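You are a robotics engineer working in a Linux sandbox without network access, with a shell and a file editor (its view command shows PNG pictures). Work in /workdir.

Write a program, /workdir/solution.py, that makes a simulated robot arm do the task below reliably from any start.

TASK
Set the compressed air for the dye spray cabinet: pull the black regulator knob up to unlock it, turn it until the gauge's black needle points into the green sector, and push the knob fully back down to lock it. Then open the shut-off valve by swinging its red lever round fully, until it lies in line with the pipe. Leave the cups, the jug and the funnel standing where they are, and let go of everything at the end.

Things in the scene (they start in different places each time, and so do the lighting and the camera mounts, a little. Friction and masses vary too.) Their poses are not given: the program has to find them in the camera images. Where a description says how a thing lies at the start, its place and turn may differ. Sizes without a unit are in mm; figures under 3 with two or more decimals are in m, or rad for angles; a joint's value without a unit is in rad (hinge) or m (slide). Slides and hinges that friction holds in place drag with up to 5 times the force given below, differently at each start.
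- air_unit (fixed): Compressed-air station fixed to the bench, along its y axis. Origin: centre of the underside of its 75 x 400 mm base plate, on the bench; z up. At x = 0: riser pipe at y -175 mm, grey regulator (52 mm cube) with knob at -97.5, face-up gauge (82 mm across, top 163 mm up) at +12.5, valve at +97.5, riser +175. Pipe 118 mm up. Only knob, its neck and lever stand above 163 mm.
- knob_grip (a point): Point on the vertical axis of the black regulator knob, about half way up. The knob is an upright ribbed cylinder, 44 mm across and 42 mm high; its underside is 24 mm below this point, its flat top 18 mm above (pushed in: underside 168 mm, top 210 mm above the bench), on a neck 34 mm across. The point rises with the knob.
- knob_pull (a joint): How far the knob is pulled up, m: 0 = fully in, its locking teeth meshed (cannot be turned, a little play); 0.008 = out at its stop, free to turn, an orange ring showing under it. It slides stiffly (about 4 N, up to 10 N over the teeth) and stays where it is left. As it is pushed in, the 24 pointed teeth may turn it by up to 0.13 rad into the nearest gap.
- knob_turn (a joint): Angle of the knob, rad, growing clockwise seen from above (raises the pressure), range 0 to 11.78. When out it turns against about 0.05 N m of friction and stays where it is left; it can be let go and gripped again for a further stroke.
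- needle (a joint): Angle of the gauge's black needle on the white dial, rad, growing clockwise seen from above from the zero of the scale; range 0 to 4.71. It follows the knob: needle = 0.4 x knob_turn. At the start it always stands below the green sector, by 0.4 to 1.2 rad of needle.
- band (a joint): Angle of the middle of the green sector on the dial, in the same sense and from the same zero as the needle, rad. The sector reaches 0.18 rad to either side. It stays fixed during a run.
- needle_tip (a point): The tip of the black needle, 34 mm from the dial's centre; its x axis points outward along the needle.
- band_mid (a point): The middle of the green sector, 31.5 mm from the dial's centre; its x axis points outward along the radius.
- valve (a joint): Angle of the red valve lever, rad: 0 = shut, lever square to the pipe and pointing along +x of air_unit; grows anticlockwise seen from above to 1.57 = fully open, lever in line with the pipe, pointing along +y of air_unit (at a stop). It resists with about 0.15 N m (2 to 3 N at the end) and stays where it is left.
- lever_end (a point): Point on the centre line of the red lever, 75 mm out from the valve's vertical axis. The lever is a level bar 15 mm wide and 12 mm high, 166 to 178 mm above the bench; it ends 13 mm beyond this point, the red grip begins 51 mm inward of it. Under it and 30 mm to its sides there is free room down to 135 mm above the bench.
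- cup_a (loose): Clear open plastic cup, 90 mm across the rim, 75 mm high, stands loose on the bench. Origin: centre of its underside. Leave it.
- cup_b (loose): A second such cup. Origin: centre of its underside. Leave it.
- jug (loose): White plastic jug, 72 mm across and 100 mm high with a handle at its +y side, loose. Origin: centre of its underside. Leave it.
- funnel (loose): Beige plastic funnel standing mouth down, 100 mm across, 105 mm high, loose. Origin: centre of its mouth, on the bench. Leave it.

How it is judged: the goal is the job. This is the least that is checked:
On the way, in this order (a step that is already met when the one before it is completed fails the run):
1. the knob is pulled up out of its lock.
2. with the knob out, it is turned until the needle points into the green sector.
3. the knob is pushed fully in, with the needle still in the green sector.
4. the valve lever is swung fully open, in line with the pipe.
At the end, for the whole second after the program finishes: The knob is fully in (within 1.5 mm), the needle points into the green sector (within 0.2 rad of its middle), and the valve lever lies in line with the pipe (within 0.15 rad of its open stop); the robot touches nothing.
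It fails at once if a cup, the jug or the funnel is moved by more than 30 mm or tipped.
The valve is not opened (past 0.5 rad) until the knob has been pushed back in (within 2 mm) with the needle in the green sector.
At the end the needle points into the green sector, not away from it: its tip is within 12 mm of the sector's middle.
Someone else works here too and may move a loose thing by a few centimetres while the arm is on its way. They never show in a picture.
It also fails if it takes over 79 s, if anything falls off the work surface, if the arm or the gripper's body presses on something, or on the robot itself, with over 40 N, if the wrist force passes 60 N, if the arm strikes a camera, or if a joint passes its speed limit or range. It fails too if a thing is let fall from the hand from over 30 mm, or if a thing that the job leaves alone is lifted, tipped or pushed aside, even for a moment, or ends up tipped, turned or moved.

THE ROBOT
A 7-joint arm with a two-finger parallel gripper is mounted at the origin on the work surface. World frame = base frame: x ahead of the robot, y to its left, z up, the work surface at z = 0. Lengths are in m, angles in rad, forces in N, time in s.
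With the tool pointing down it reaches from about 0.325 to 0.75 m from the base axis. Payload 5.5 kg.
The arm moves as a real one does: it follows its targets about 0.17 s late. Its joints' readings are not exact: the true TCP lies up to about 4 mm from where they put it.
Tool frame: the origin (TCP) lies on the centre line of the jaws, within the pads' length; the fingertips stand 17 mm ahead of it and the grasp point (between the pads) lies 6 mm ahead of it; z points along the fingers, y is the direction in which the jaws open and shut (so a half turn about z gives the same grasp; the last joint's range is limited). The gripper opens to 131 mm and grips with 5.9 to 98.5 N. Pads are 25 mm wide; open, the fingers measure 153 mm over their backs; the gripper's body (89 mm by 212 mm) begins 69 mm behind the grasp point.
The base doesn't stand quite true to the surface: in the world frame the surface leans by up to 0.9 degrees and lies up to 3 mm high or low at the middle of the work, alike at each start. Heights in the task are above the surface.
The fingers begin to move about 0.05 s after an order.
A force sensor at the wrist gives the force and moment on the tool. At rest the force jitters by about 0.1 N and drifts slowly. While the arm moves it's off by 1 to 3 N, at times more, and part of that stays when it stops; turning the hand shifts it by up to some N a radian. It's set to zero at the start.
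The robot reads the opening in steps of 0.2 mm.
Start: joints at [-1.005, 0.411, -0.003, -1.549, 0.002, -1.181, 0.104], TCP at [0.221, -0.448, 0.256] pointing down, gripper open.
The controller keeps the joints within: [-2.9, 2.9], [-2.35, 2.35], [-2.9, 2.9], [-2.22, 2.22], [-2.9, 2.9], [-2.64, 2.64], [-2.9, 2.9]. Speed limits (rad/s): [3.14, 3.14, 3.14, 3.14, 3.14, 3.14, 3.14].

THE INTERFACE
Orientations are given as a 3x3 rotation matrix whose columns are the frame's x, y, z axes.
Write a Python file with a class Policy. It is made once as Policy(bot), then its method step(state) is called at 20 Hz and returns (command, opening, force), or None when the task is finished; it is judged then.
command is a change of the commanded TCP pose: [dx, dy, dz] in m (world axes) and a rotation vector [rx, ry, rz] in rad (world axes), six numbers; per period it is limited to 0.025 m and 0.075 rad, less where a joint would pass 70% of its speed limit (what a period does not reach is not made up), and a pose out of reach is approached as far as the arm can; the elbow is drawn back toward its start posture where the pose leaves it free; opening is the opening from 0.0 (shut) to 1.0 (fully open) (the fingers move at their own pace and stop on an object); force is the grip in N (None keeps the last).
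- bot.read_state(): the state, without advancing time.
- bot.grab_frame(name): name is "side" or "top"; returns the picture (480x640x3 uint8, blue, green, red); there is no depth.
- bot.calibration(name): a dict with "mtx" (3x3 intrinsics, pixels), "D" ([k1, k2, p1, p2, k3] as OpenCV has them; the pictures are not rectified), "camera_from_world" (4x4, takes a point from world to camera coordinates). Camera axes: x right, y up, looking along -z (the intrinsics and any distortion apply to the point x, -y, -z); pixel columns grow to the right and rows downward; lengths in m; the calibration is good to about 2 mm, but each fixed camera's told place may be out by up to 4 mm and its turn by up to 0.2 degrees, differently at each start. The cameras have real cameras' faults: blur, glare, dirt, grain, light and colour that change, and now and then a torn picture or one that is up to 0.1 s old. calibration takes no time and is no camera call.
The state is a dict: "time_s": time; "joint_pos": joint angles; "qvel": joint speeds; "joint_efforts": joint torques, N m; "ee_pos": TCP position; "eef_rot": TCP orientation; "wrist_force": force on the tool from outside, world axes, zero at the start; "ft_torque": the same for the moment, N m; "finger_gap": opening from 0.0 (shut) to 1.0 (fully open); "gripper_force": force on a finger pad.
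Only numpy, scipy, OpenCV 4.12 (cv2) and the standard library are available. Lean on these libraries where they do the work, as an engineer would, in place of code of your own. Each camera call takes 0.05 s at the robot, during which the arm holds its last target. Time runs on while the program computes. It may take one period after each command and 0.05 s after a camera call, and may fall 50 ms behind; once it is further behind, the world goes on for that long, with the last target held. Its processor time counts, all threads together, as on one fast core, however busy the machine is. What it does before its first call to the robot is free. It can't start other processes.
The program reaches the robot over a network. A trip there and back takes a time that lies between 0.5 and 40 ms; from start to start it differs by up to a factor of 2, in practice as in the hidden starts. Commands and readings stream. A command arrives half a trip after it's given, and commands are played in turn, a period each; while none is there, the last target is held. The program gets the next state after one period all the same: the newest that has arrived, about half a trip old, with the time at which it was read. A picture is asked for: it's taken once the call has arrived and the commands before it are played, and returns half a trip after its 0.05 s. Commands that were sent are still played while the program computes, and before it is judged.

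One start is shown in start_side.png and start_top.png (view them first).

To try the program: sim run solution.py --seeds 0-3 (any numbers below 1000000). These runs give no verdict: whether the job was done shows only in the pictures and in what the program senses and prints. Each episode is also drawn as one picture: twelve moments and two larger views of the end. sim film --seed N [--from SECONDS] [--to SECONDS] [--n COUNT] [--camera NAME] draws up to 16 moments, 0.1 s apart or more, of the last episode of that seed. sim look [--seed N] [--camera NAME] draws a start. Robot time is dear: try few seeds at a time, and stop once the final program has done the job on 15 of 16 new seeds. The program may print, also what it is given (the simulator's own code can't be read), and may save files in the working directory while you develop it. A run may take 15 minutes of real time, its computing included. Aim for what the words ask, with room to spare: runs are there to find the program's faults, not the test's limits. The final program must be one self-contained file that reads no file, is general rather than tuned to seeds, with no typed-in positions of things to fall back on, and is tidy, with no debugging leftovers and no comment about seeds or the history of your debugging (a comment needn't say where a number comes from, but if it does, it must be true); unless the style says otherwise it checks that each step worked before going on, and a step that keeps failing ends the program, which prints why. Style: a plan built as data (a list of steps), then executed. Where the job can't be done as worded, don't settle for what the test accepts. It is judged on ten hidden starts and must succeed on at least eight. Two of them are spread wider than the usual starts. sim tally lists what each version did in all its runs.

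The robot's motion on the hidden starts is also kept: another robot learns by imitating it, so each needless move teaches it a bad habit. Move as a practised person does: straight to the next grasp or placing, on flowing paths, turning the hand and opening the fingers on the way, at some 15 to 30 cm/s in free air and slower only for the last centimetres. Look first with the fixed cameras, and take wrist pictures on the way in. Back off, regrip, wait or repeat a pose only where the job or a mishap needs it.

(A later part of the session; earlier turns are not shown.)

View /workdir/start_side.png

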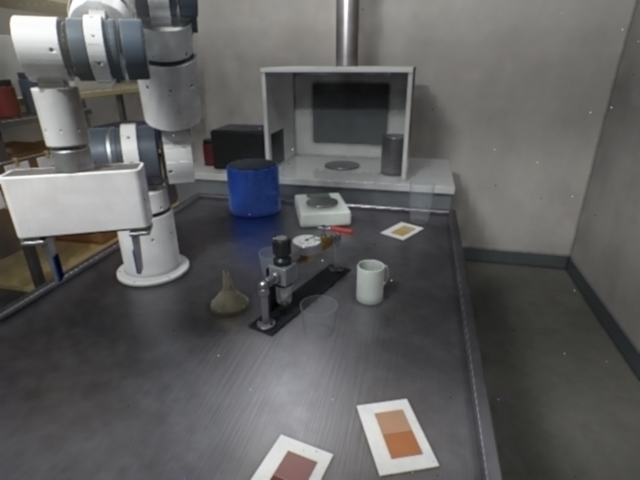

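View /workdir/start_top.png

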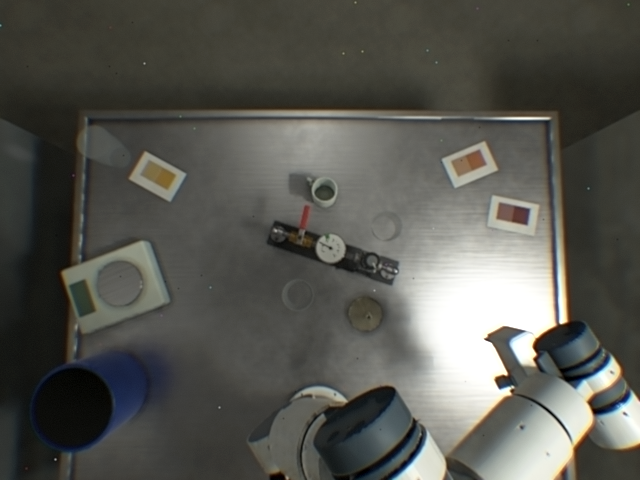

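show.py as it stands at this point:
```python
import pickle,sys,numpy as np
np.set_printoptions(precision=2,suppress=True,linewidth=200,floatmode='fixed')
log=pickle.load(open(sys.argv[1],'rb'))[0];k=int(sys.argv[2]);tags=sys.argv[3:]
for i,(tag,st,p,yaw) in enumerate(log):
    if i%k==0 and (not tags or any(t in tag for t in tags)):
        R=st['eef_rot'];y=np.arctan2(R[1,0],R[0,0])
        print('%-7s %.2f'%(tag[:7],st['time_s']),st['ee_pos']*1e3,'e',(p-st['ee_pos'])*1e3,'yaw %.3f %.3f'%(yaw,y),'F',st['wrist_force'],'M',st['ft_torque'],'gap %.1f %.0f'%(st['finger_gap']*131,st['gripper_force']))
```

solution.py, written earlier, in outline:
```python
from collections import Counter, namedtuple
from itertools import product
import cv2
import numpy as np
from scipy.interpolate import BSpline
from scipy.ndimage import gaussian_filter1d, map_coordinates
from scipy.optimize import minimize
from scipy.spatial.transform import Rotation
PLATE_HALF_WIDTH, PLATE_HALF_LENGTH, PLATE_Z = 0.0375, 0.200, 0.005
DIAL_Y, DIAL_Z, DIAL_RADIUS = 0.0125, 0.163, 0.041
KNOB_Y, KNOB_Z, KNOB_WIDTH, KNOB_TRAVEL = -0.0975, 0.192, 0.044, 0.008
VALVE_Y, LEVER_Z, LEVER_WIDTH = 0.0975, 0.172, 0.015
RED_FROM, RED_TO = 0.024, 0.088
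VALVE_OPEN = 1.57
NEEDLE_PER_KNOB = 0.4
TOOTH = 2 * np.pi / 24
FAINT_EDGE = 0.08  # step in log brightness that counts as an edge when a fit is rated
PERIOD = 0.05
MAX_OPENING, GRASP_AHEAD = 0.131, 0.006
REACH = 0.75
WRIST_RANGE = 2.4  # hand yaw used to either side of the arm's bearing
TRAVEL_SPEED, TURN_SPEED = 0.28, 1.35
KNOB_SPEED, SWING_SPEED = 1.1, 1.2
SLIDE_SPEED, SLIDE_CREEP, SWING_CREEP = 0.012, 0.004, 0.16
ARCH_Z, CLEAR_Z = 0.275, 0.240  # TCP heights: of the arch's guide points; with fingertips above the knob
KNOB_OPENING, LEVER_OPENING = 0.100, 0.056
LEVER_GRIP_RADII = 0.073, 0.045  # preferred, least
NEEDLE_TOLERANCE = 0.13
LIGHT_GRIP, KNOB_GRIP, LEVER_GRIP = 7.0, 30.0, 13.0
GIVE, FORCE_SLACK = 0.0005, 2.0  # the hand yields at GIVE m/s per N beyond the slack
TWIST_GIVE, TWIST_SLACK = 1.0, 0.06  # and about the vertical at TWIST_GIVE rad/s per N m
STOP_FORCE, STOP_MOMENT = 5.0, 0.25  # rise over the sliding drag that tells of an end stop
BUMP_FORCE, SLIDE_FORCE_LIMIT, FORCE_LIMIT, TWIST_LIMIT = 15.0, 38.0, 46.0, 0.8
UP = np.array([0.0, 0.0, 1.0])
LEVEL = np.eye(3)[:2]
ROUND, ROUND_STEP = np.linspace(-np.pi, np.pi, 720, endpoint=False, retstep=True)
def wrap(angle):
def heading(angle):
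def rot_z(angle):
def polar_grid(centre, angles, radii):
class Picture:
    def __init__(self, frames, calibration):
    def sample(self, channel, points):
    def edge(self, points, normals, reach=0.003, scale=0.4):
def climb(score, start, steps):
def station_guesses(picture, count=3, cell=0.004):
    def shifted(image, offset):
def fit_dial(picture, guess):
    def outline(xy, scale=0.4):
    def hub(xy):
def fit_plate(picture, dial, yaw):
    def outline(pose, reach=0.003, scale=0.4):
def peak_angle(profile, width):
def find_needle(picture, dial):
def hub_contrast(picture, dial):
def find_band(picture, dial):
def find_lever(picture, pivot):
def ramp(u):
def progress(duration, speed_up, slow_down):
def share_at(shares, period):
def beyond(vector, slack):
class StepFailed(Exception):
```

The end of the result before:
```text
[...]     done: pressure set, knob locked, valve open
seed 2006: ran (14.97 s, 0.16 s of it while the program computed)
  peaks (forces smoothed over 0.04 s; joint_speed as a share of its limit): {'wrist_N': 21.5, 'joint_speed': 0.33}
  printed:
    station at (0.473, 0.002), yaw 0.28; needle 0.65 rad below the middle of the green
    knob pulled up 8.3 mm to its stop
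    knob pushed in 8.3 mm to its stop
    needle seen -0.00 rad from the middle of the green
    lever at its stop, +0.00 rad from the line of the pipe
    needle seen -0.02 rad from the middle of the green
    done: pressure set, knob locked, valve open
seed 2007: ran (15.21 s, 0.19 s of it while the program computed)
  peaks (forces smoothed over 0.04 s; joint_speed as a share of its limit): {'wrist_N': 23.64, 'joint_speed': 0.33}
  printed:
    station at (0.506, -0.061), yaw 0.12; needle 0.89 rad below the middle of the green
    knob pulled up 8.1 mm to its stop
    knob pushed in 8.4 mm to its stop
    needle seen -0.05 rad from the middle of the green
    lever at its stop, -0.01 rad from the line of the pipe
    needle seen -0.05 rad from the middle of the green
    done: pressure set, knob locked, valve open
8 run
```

```bash
cd /workdir; sim run solution.py --seeds 2008-2015 | grep -v drawn; sim tally solution.py; python3 - <<'E'
import cv2,glob
T=[];S=[]
for k in range(2000,2016):
    a=cv2.imread(glob.glob('pics/film_*_%d.png'%k)[0]);h=a.shape[0]
    T.append(cv2.resize(a[675+110:675+310,170:420],None,fx=2,fy=2,interpolation=cv2.INTER_CUBIC))
    S.append(cv2.resize(a[675+150:675+350,600+205:600+455],None,fx=2,fy=2,interpolation=cv2.INTER_CUBIC))
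for n,I in(('z.png',T),('z2.png',S)): cv2.imwrite(n,cv2.vconcat([cv2.hconcat(I[i:i+4]) for i in range(0,16,4)]))
E
```

View /workdir/z.png

View /workdir/z2.png

```text
seed 2008: ran (16.05 s, 0.18 s of it while the program computed)
  peaks (forces smoothed over 0.04 s; joint_speed as a share of its limit): {'wrist_N': 23.07, 'joint_speed': 0.33}
  printed:
    station at (0.598, -0.004), yaw -0.35; needle 0.92 rad below the middle of the green
    knob pulled up 8.1 mm to its stop
    knob pushed in 8.4 mm to its stop
    needle seen +0.01 rad from the middle of the green
    lever at its stop, +0.03 rad from the line of the pipe
    needle seen +0.01 rad from the middle of the green
    done: pressure set, knob locked, valve open
seed 2009: ran (15.08 s, 0.18 s of it while the program computed)
  peaks (forces smoothed over 0.04 s; joint_speed as a share of its limit): {'wrist_N': 24.08, 'joint_speed': 0.32}
  printed:
    station at (0.445, -0.041), yaw -0.25; needle 0.78 rad below the middle of the green
    knob pulled up 7.3 mm to its stop
    knob pushed in 8.3 mm to its stop
    needle seen -0.05 rad from the middle of the green
    lever at its stop, +0.01 rad from the line of the pipe
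    needle seen -0.04 rad from the middle of the green
    done: pressure set, knob locked, valve open
seed 2010: ran (15.55 s, 0.18 s of it while the program computed)
  peaks (forces smoothed over 0.04 s; joint_speed as a share of its limit): {'wrist_N': 21.85, 'joint_speed': 0.33}
  printed:
    station at (0.479, 0.003), yaw 0.11; needle 0.94 rad below the middle of the green
    knob pulled up 7.0 mm to its stop
    knob pushed in 8.3 mm to its stop
    needle seen -0.03 rad from the middle of the green
    lever at its stop, -0.01 rad from the line of the pipe
    needle seen -0.03 rad from the middle of the green
    done: pressure set, knob locked, valve open
seed 2011: ran (15.27 s, 0.17 s of it while the program computed)
  peaks (forces smoothed over 0.04 s; joint_speed as a share of its limit): {'wrist_N': 20.82, 'joint_speed': 0.33}
  printed:
    station at (0.560, 0.017), yaw 0.35; needle 0.74 rad below the middle of the green
    knob pulled up 8.2 mm to its stop
    knob pushed in 8.3 mm to its stop
    needle seen +0.03 rad from the middle of the green
    lever at its stop, -0.07 rad from the line of the pipe
    needle seen +0.02 rad from the middle of the green
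    done: pressure set, knob locked, valve open
seed 2012: ran (15.73 s, 0.17 s of it while the program computed)
  peaks (forces smoothed over 0.04 s; joint_speed as a share of its limit): {'wrist_N': 24.17, 'joint_speed': 0.32}
  printed:
    station at (0.575, 0.114), yaw -0.12; needle 0.62 rad below the middle of the green
    knob pulled up 8.2 mm to its stop
    knob pushed in 8.5 mm to its stop
    needle seen +0.02 rad from the middle of the green
    lever at its stop, +0.02 rad from the line of the pipe
    needle seen +0.01 rad from the middle of the green
    done: pressure set, knob locked, valve open
seed 2013: ran (15.79 s, 0.16 s of it while the program computed)
  peaks (forces smoothed over 0.04 s; joint_speed as a share of its limit): {'wrist_N': 20.22, 'joint_speed': 0.33}
  printed:
    station at (0.604, 0.066), yaw 0.31; needle 0.74 rad below the middle of the green
    knob pulled up 8.1 mm to its stop
    knob pushed in 8.3 mm to its stop
    needle seen -0.00 rad from the middle of the green
    lever at its stop, -0.01 rad from the line of the pipe
    needle seen -0.00 rad from the middle of the green
    done: pressure set, knob locked, valve open
seed 2014: ran (15.62 s, 0.17 s of it while the program computed)
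  peaks (forces smoothed over 0.04 s; joint_speed as a share of its limit): {'wrist_N': 22.15, 'joint_speed': 0.33}
  printed:
    station at (0.512, -0.027), yaw 0.29; needle 0.97 rad below the middle of the green
    knob pulled up 8.0 mm to its stop
    knob pushed in 8.4 mm to its stop
    needle seen -0.03 rad from the middle of the green
    lever at its stop, -0.03 rad from the line of the pipe
    needle seen -0.02 rad from the middle of the green
    done: pressure set, knob locked, valve open
seed 2015: ran (16.13 s, 0.17 s of it while the program computed)
  peaks (forces smoothed over 0.04 s; joint_speed as a share of its limit): {'wrist_N': 20.84, 'joint_speed': 0.33}
  printed:
    station at (0.597, -0.043), yaw 0.03; needle 0.98 rad below the middle of the green
    knob pulled up 8.1 mm to its stop
    knob pushed in 8.3 mm to its stop
    needle seen -0.04 rad from the middle of the green
    lever at its stop, +0.01 rad from the line of the pipe
    needle seen -0.03 rad from the middle of the green
    done: pressure set, knob locked, valve open
8 run
version 1, probe.py: 32 runs, on seeds 0-11,100-119; peak wrist force 0 N, highest fall 0 mm, largest shift of a thing to be left alone 0 mm
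version 2, exp.py: 1 runs, on seeds 0; peak wrist force 54 N, highest fall 0 mm, largest shift of a thing to be left alone 0 mm
version 3, dev.py: 3 runs, on seeds 0-2; peak wrist force 44 N, highest fall 0 mm, largest shift of a thing to be left alone 0 mm
version 4, dev.py: 4 runs, on seeds 1,3-5; peak wrist force 26 N, highest fall 0 mm, largest shift of a thing to be left alone 0 mm
version 5, s_a.py: 1 runs, on seeds 3; peak wrist force 24 N, highest fall 0 mm, largest shift of a thing to be left alone 0 mm
version 6, s_b.py: 1 runs, on seeds 0; peak wrist force 23 N, highest fall 0 mm, largest shift of a thing to be left alone 0 mm
version 7, s_c.py: 1 runs, on seeds 6; peak wrist force 45 N, highest fall 0 mm, largest shift of a thing to be left alone 0 mm
version 8, s_c.py: 1 runs, on seeds 6; peak wrist force 42 N, highest fall 0 mm, largest shift of a thing to be left alone 0 mm
version 9, dev.py: 7 runs, on seeds 7-11,108,113; peak wrist force 24 N, highest fall 0 mm, largest shift of a thing to be left alone 0 mm
version 10, solution.py as it stands: 16 runs, on seeds 2000-2015; peak wrist force 24 N, highest fall 0 mm, largest shift of a thing to be left alone 0 mm
```

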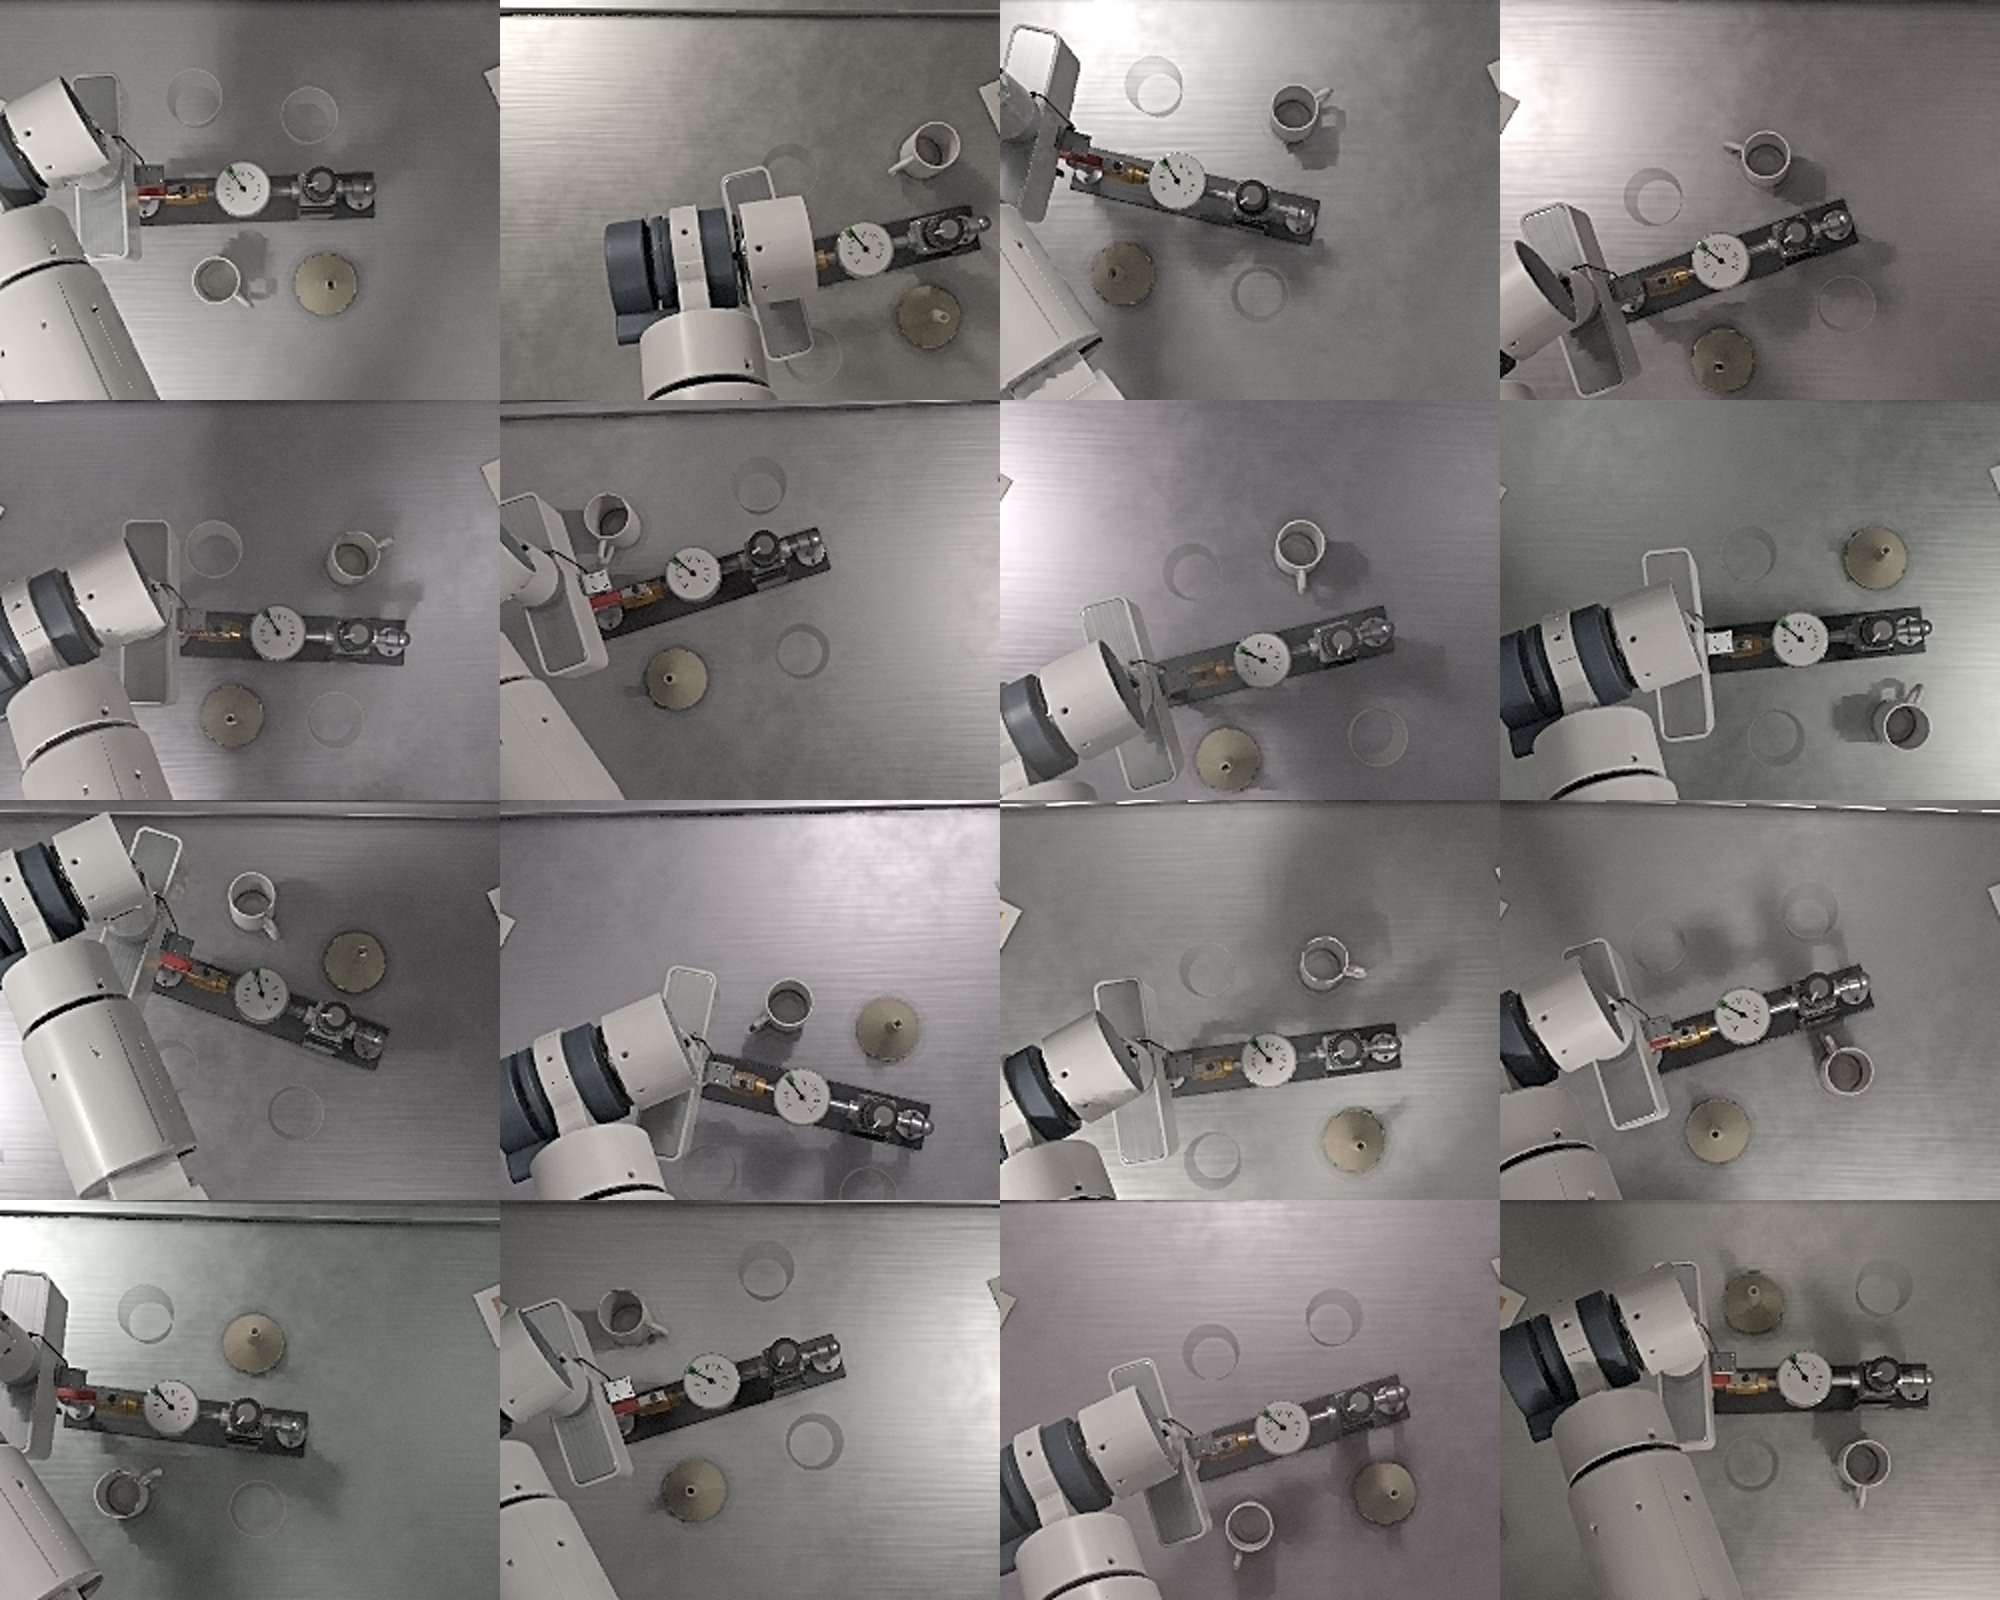

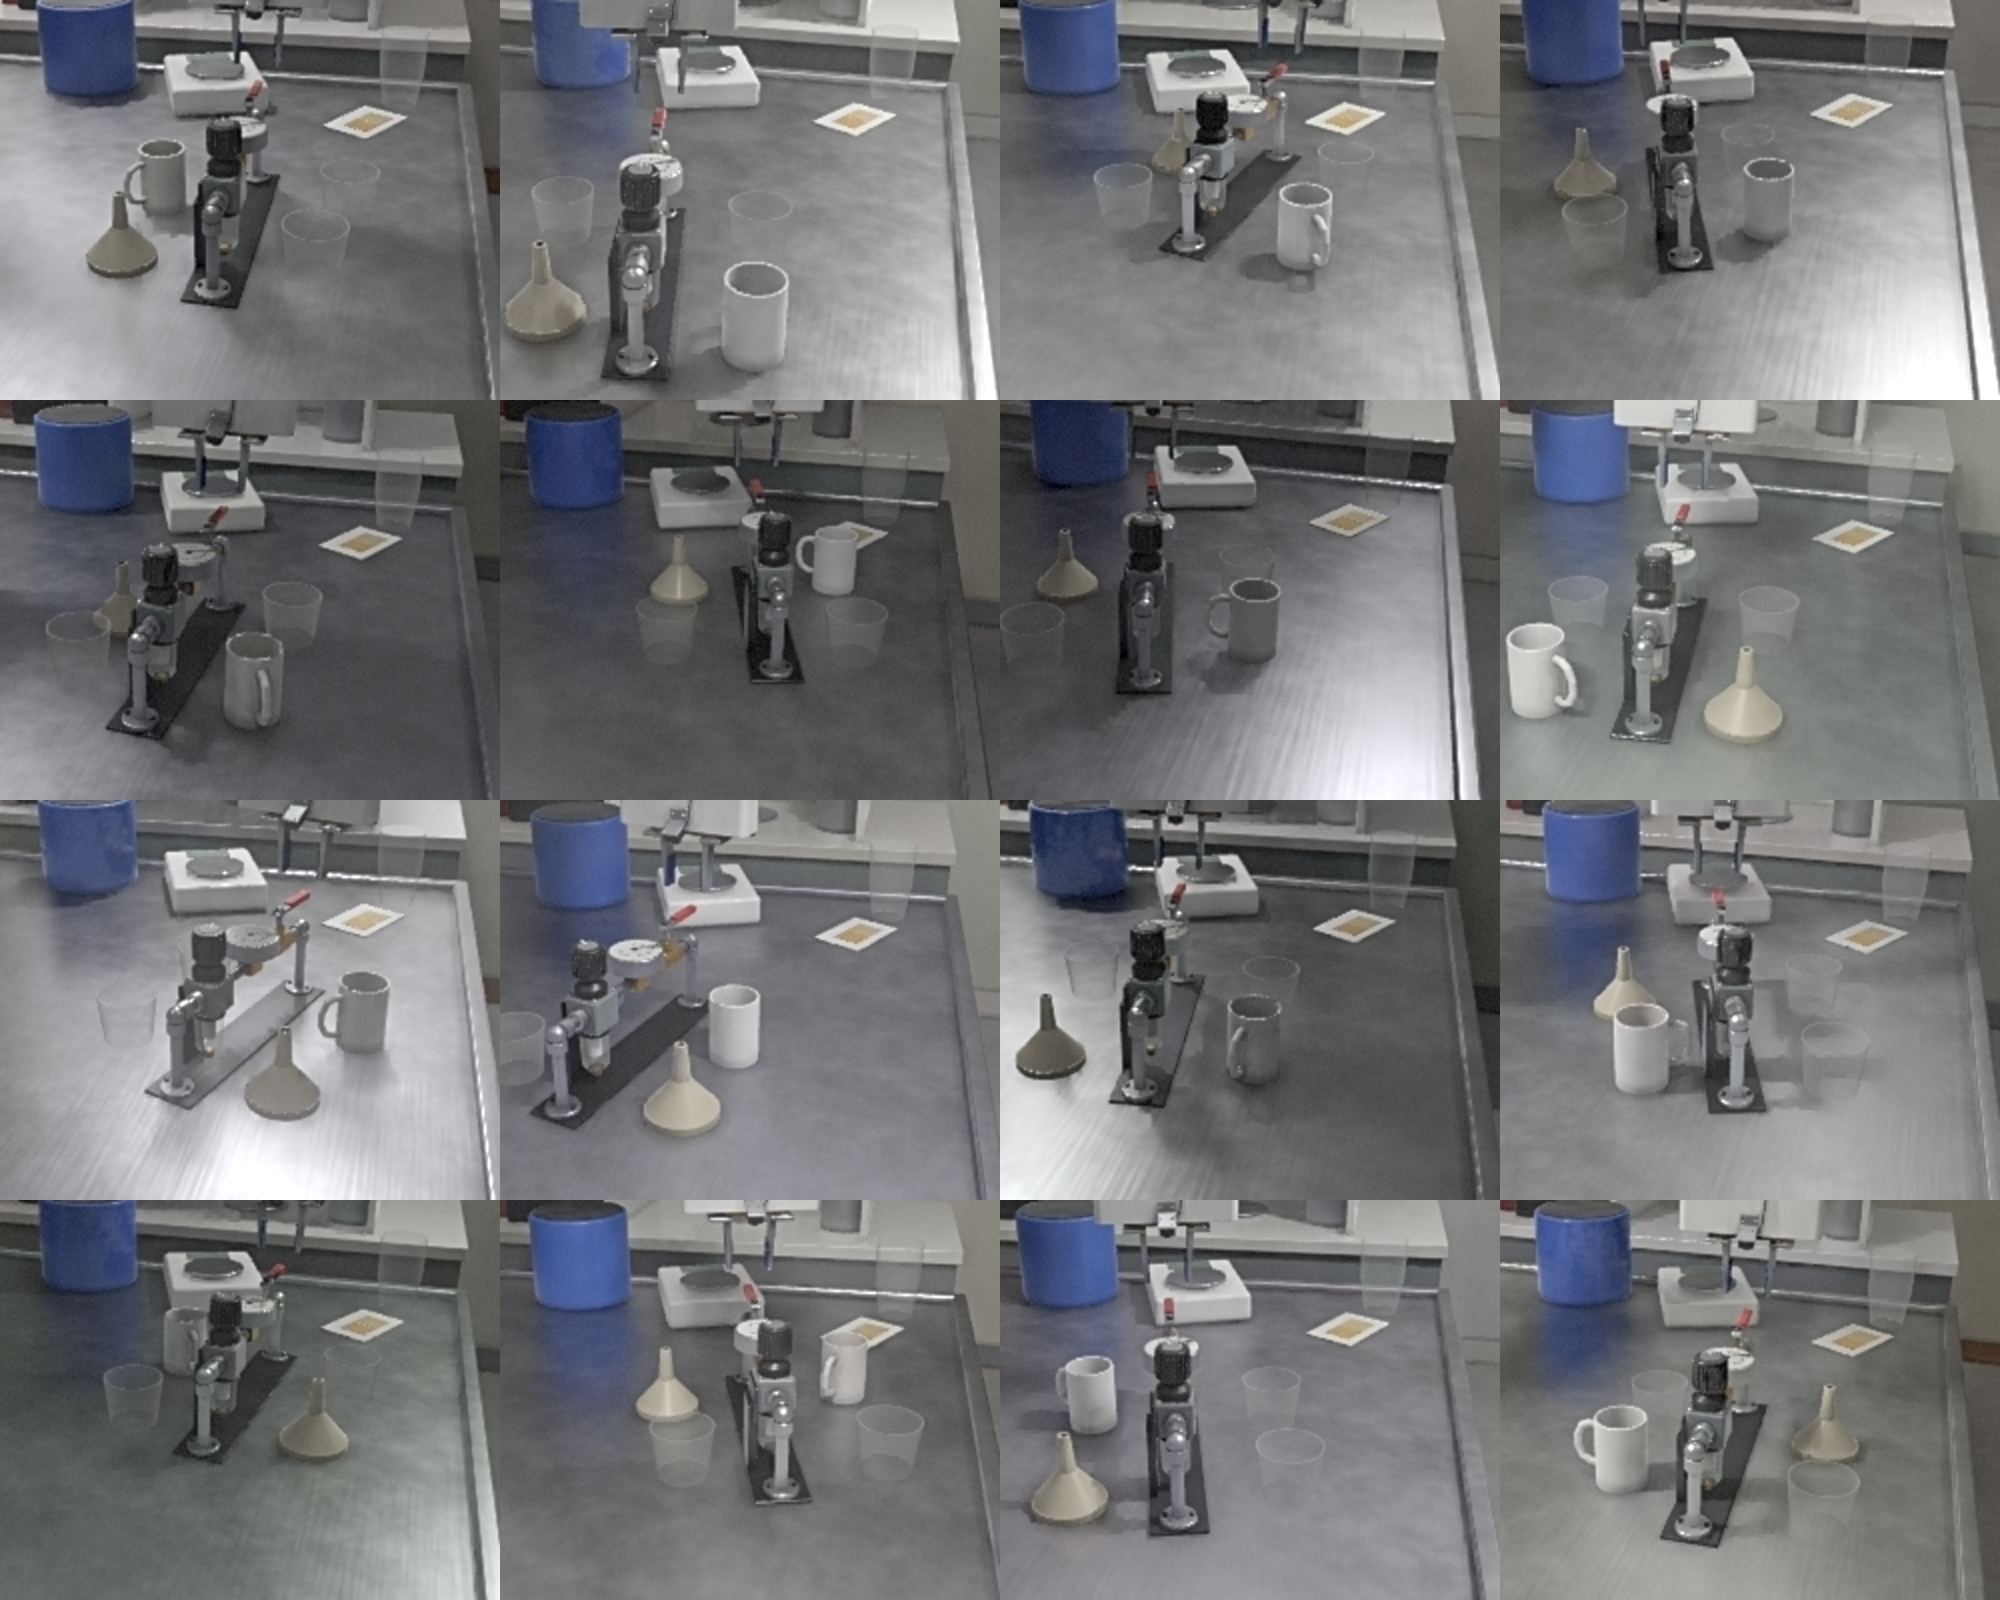

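```bash
cd /workdir; cat solution.py logtail.py > dev.py; sim run dev.py --seeds 2011 | tee out.txt; python3 show.py $(grep -o 'data/r.*pkl' out.txt) 1 swing leave | tail -n 42 | head -30; python3 - <<'E'
import pickle,re
from solution import *
L,fr,cal=pickle.load(open(re.findall(r'data/r.*pkl',open('out.txt').read())[0],'rb'))
P=Picture(fr[:3],cal);g,y=next(station_guesses(P));c,_=fit_dial(P,g);yaw,_=fit_plate(P,c,y);pv=c+.085*heading(yaw+np.pi/2)
print(yaw,pv,find_lever(Picture(fr[-3:],cal),pv)[0]-yaw)
cv2.imwrite('z.png',cv2.resize(np.median(fr[-3:],0).astype(np.uint8)[170:300,220:400],None,fx=6,fy=6,interpolation=cv2.INTER_CUBIC))
E
```

View /workdir/z.png

```text
seed 2011: ran (15.27 s, 0.17 s of it while the program computed)
  peaks (forces smoothed over 0.04 s; joint_speed as a share of its limit): {'wrist_N': 20.82, 'joint_speed': 0.33}
  printed:
    station at (0.560, 0.017), yaw 0.35; needle 0.74 rad below the middle of the green
    knob pulled up 8.2 mm to its stop
    knob pushed in 8.3 mm to its stop
    needle seen +0.03 rad from the middle of the green
    lever at its stop, -0.07 rad from the line of the pipe
    needle seen +0.02 rad from the middle of the green
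    done: pressure set, knob locked, valve open
    {'reach_knob': 3, 'grip_knob': 13, 'pull_knob': 11, 'turn_knob': 15, 'push_knob': 10, 'release_knob': 13, 'reach_lever': 2, 'grip_lever': 5, 'swing_lever': 22, 'leave': 19, 'check_gauge': 1}
    data/r1799214496902623960.pkl
seed 2011 drawn, picture: /workdir/pics/film_68_2011.png
1 run
swing_l 11.71 [570.16 157.34 177.48] e [-18.69  10.48   1.36] yaw 1.288 1.023 F [7.18 1.74 9.05] M [ 0.34 -1.73 -0.07] gap 15.4 13
swing_l 11.76 [566.54 159.57 177.45] e [-19.02   9.29   1.40] yaw 1.345 1.080 F [6.45 1.82 8.13] M [ 0.41 -1.73 -0.05] gap 15.4 13
swing_l 11.81 [562.79 161.59 177.39] e [-19.26   8.09   1.45] yaw 1.402 1.137 F [6.40 2.06 6.89] M [ 0.52 -1.71 -0.06] gap 15.2 13
swing_l 11.86 [558.91 163.33 177.36] e [-19.42   6.93   1.48] yaw 1.459 1.195 F [6.57 1.93 5.80] M [ 0.54 -1.62 -0.04] gap 15.2 13
swing_l 11.91 [555.01 164.82 177.30] e [-19.58   5.79   1.54] yaw 1.516 1.252 F [6.59 2.38 5.92] M [ 0.67 -1.67 -0.03] gap 15.2 13
swing_l 11.96 [551.07 166.11 177.28] e [-19.70   4.61   1.57] yaw 1.573 1.310 F [7.01 2.27 5.83] M [ 0.61 -1.73 -0.01] gap 15.0 13
swing_l 12.01 [547.00 167.13 177.24] e [-19.57   3.47   1.60] yaw 1.628 1.367 F [6.98 1.63 5.32] M [ 0.50 -1.80  0.02] gap 15.0 13
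swing_l 12.06 [542.96 167.90 177.22] e [-19.20   2.39   1.62] yaw 1.680 1.425 F [7.54 1.19 3.62] M [ 0.38 -1.93  0.06] gap 15.0 13
swing_l 12.11 [538.91 168.44 177.22] e [-18.47   1.41   1.62] yaw 1.727 1.483 F [ 7.98 -0.20  2.71] M [ 0.14 -2.07  0.14] gap 15.0 13
swing_l 12.16 [534.88 168.73 177.22] e [-17.36   0.60   1.63] yaw 1.768 1.540 F [ 8.54 -0.36  0.49] M [-0.06 -2.22  0.19] gap 15.0 13
swing_l 12.21 [531.00 168.77 177.23] e [-15.93   0.03   1.62] yaw 1.803 1.596 F [ 8.90 -1.10 -1.16] M [-0.24 -2.38  0.23] gap 15.0 13
swing_l 12.26 [527.36 168.60 177.23] e [-14.26  -0.30   1.61] yaw 1.832 1.648 F [ 9.06 -1.62 -3.21] M [-0.32 -2.44  0.28] gap 15.0 13
swing_l 12.31 [524.11 168.27 177.24] e [-12.53  -0.39   1.60] yaw 1.854 1.696 F [ 9.82 -1.21 -4.69] M [-0.20 -2.48  0.29] gap 15.0 13
swing_l 12.36 [521.28 167.81 177.24] e [-10.77  -0.26   1.60] yaw 1.870 1.739 F [ 9.57  0.26 -6.34] M [ 0.15 -2.37  0.26] gap 15.0 13
swing_l 12.41 [518.82 167.34 177.23] e [-9.01 -0.01  1.61] yaw 1.880 1.776 F [ 9.93  0.09 -6.43] M [ 0.17 -2.35  0.28] gap 15.0 13
swing_l 12.46 [516.77 166.88 177.23] e [-7.51  0.28  1.62] yaw 1.888 1.807 F [ 9.76 -0.63 -7.67] M [-0.04 -2.47  0.29] gap 15.0 13
swing_l 12.51 [515.17 166.49 177.21] e [-6.44  0.45  1.63] yaw 1.896 1.832 F [10.14 -2.98 -7.02] M [-0.59 -2.52  0.27] gap 15.0 13
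swing_l 12.56 [513.94 166.15 177.19] e [-5.73  0.54  1.66] yaw 1.904 1.852 F [ 9.90 -4.41 -6.70] M [-0.83 -2.54  0.23] gap 15.0 13
swing_l 12.61 [512.99 165.84 177.18] e [-5.31  0.60  1.66] yaw 1.912 1.867 F [ 9.54 -3.70 -6.63] M [-0.72 -2.50  0.23] gap 15.0 13
swing_l 12.66 [512.25 165.60 177.17] e [-5.10  0.60  1.67] yaw 1.920 1.878 F [ 9.57 -3.07 -6.26] M [-0.60 -2.47  0.22] gap 15.0 13
swing_l 12.71 [511.58 165.37 177.15] e [-4.96  0.60  1.69] yaw 1.928 1.889 F [ 9.83 -2.67 -5.79] M [-0.60 -2.47  0.22] gap 15.0 13
swing_l 12.76 [511.02 165.16 177.14] e [-4.91  0.55  1.70] yaw 1.936 1.898 F [ 9.72 -3.28 -5.75] M [-0.55 -2.67  0.18] gap 15.0 13
swing_l 12.81 [510.99 165.13 177.20] e [-5.40  0.33  1.64] yaw 1.944 1.905 F [12.43 -2.22 -7.60] M [-0.52 -3.04 -0.16] gap 15.0 13
leave   12.86 [510.96 165.10 177.24] e [-3.58  0.24  1.07] yaw 1.933 1.912 F [14.22 -2.11 -9.23] M [-0.48 -3.45 -0.32] gap 15.0 13
leave   12.91 [510.93 165.02 177.27] e [-1.76  0.20  0.50] yaw 1.922 1.920 F [ 16.10  -1.88 -10.55] M [-0.41 -3.83 -0.35] gap 15.2 13
leave   12.96 [509.34 164.36 177.07] e [1.62 0.75 0.18] yaw 1.912 1.927 F [ 7.83 -2.60 -3.80] M [-0.58 -1.94 -0.09] gap 19.0 4
leave   13.01 [506.53 164.16 176.61] e [4.43 0.95 0.64] yaw 1.912 1.929 F [-1.40 -0.68 -0.65] M [-0.03  0.11  0.01] gap 28.0 0
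leave   13.06 [505.87 164.69 176.79] e [5.09 0.42 0.59] yaw 1.912 1.927 F [-1.37  0.35 -0.41] M [0.10 0.08 0.01] gap 38.7 0
leave   13.11 [506.98 164.38 177.82] e [3.97 0.72 0.64] yaw 1.912 1.924 F [-0.69 -1.13  0.25] M [-0.01  0.07  0.01] gap 48.8 0
leave   13.16 [508.82 164.41 178.42] e [2.14 0.70 2.69] yaw 1.912 1.921 F [-0.22 -0.52  0.40] M [ 0.04 -0.02  0.02] gap 52.8 0
0.3478482188556685 [0.53058872 0.09669884 0.163     ] 1.6156471896379525
```

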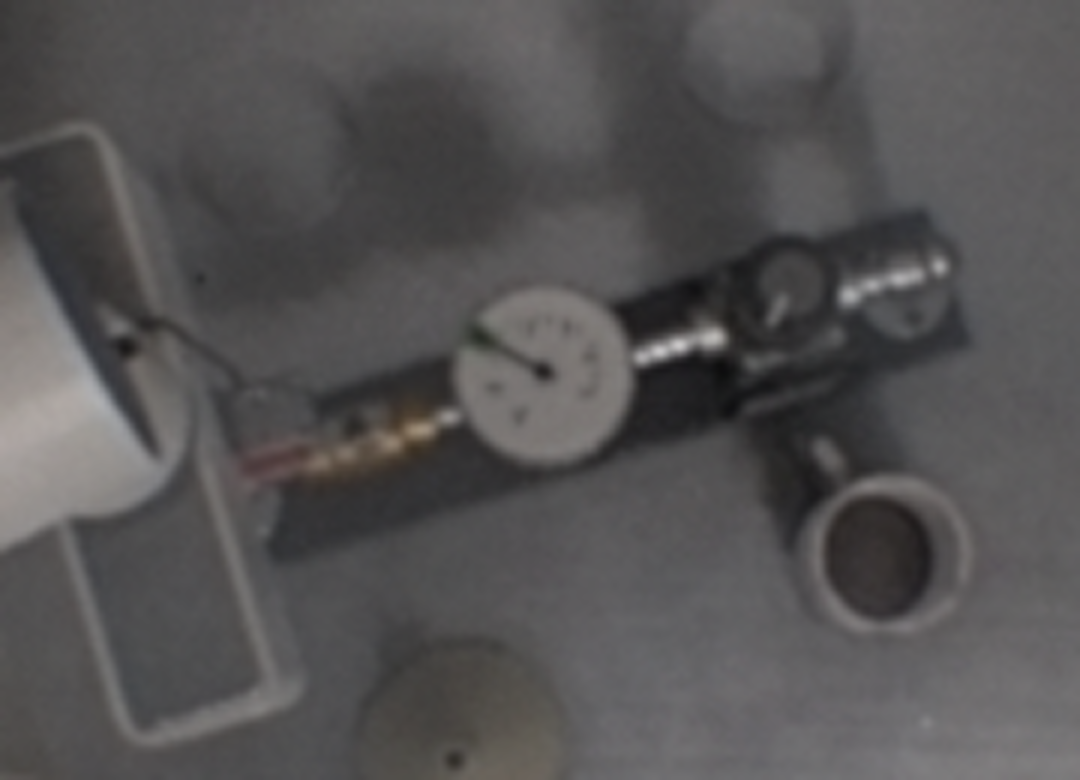

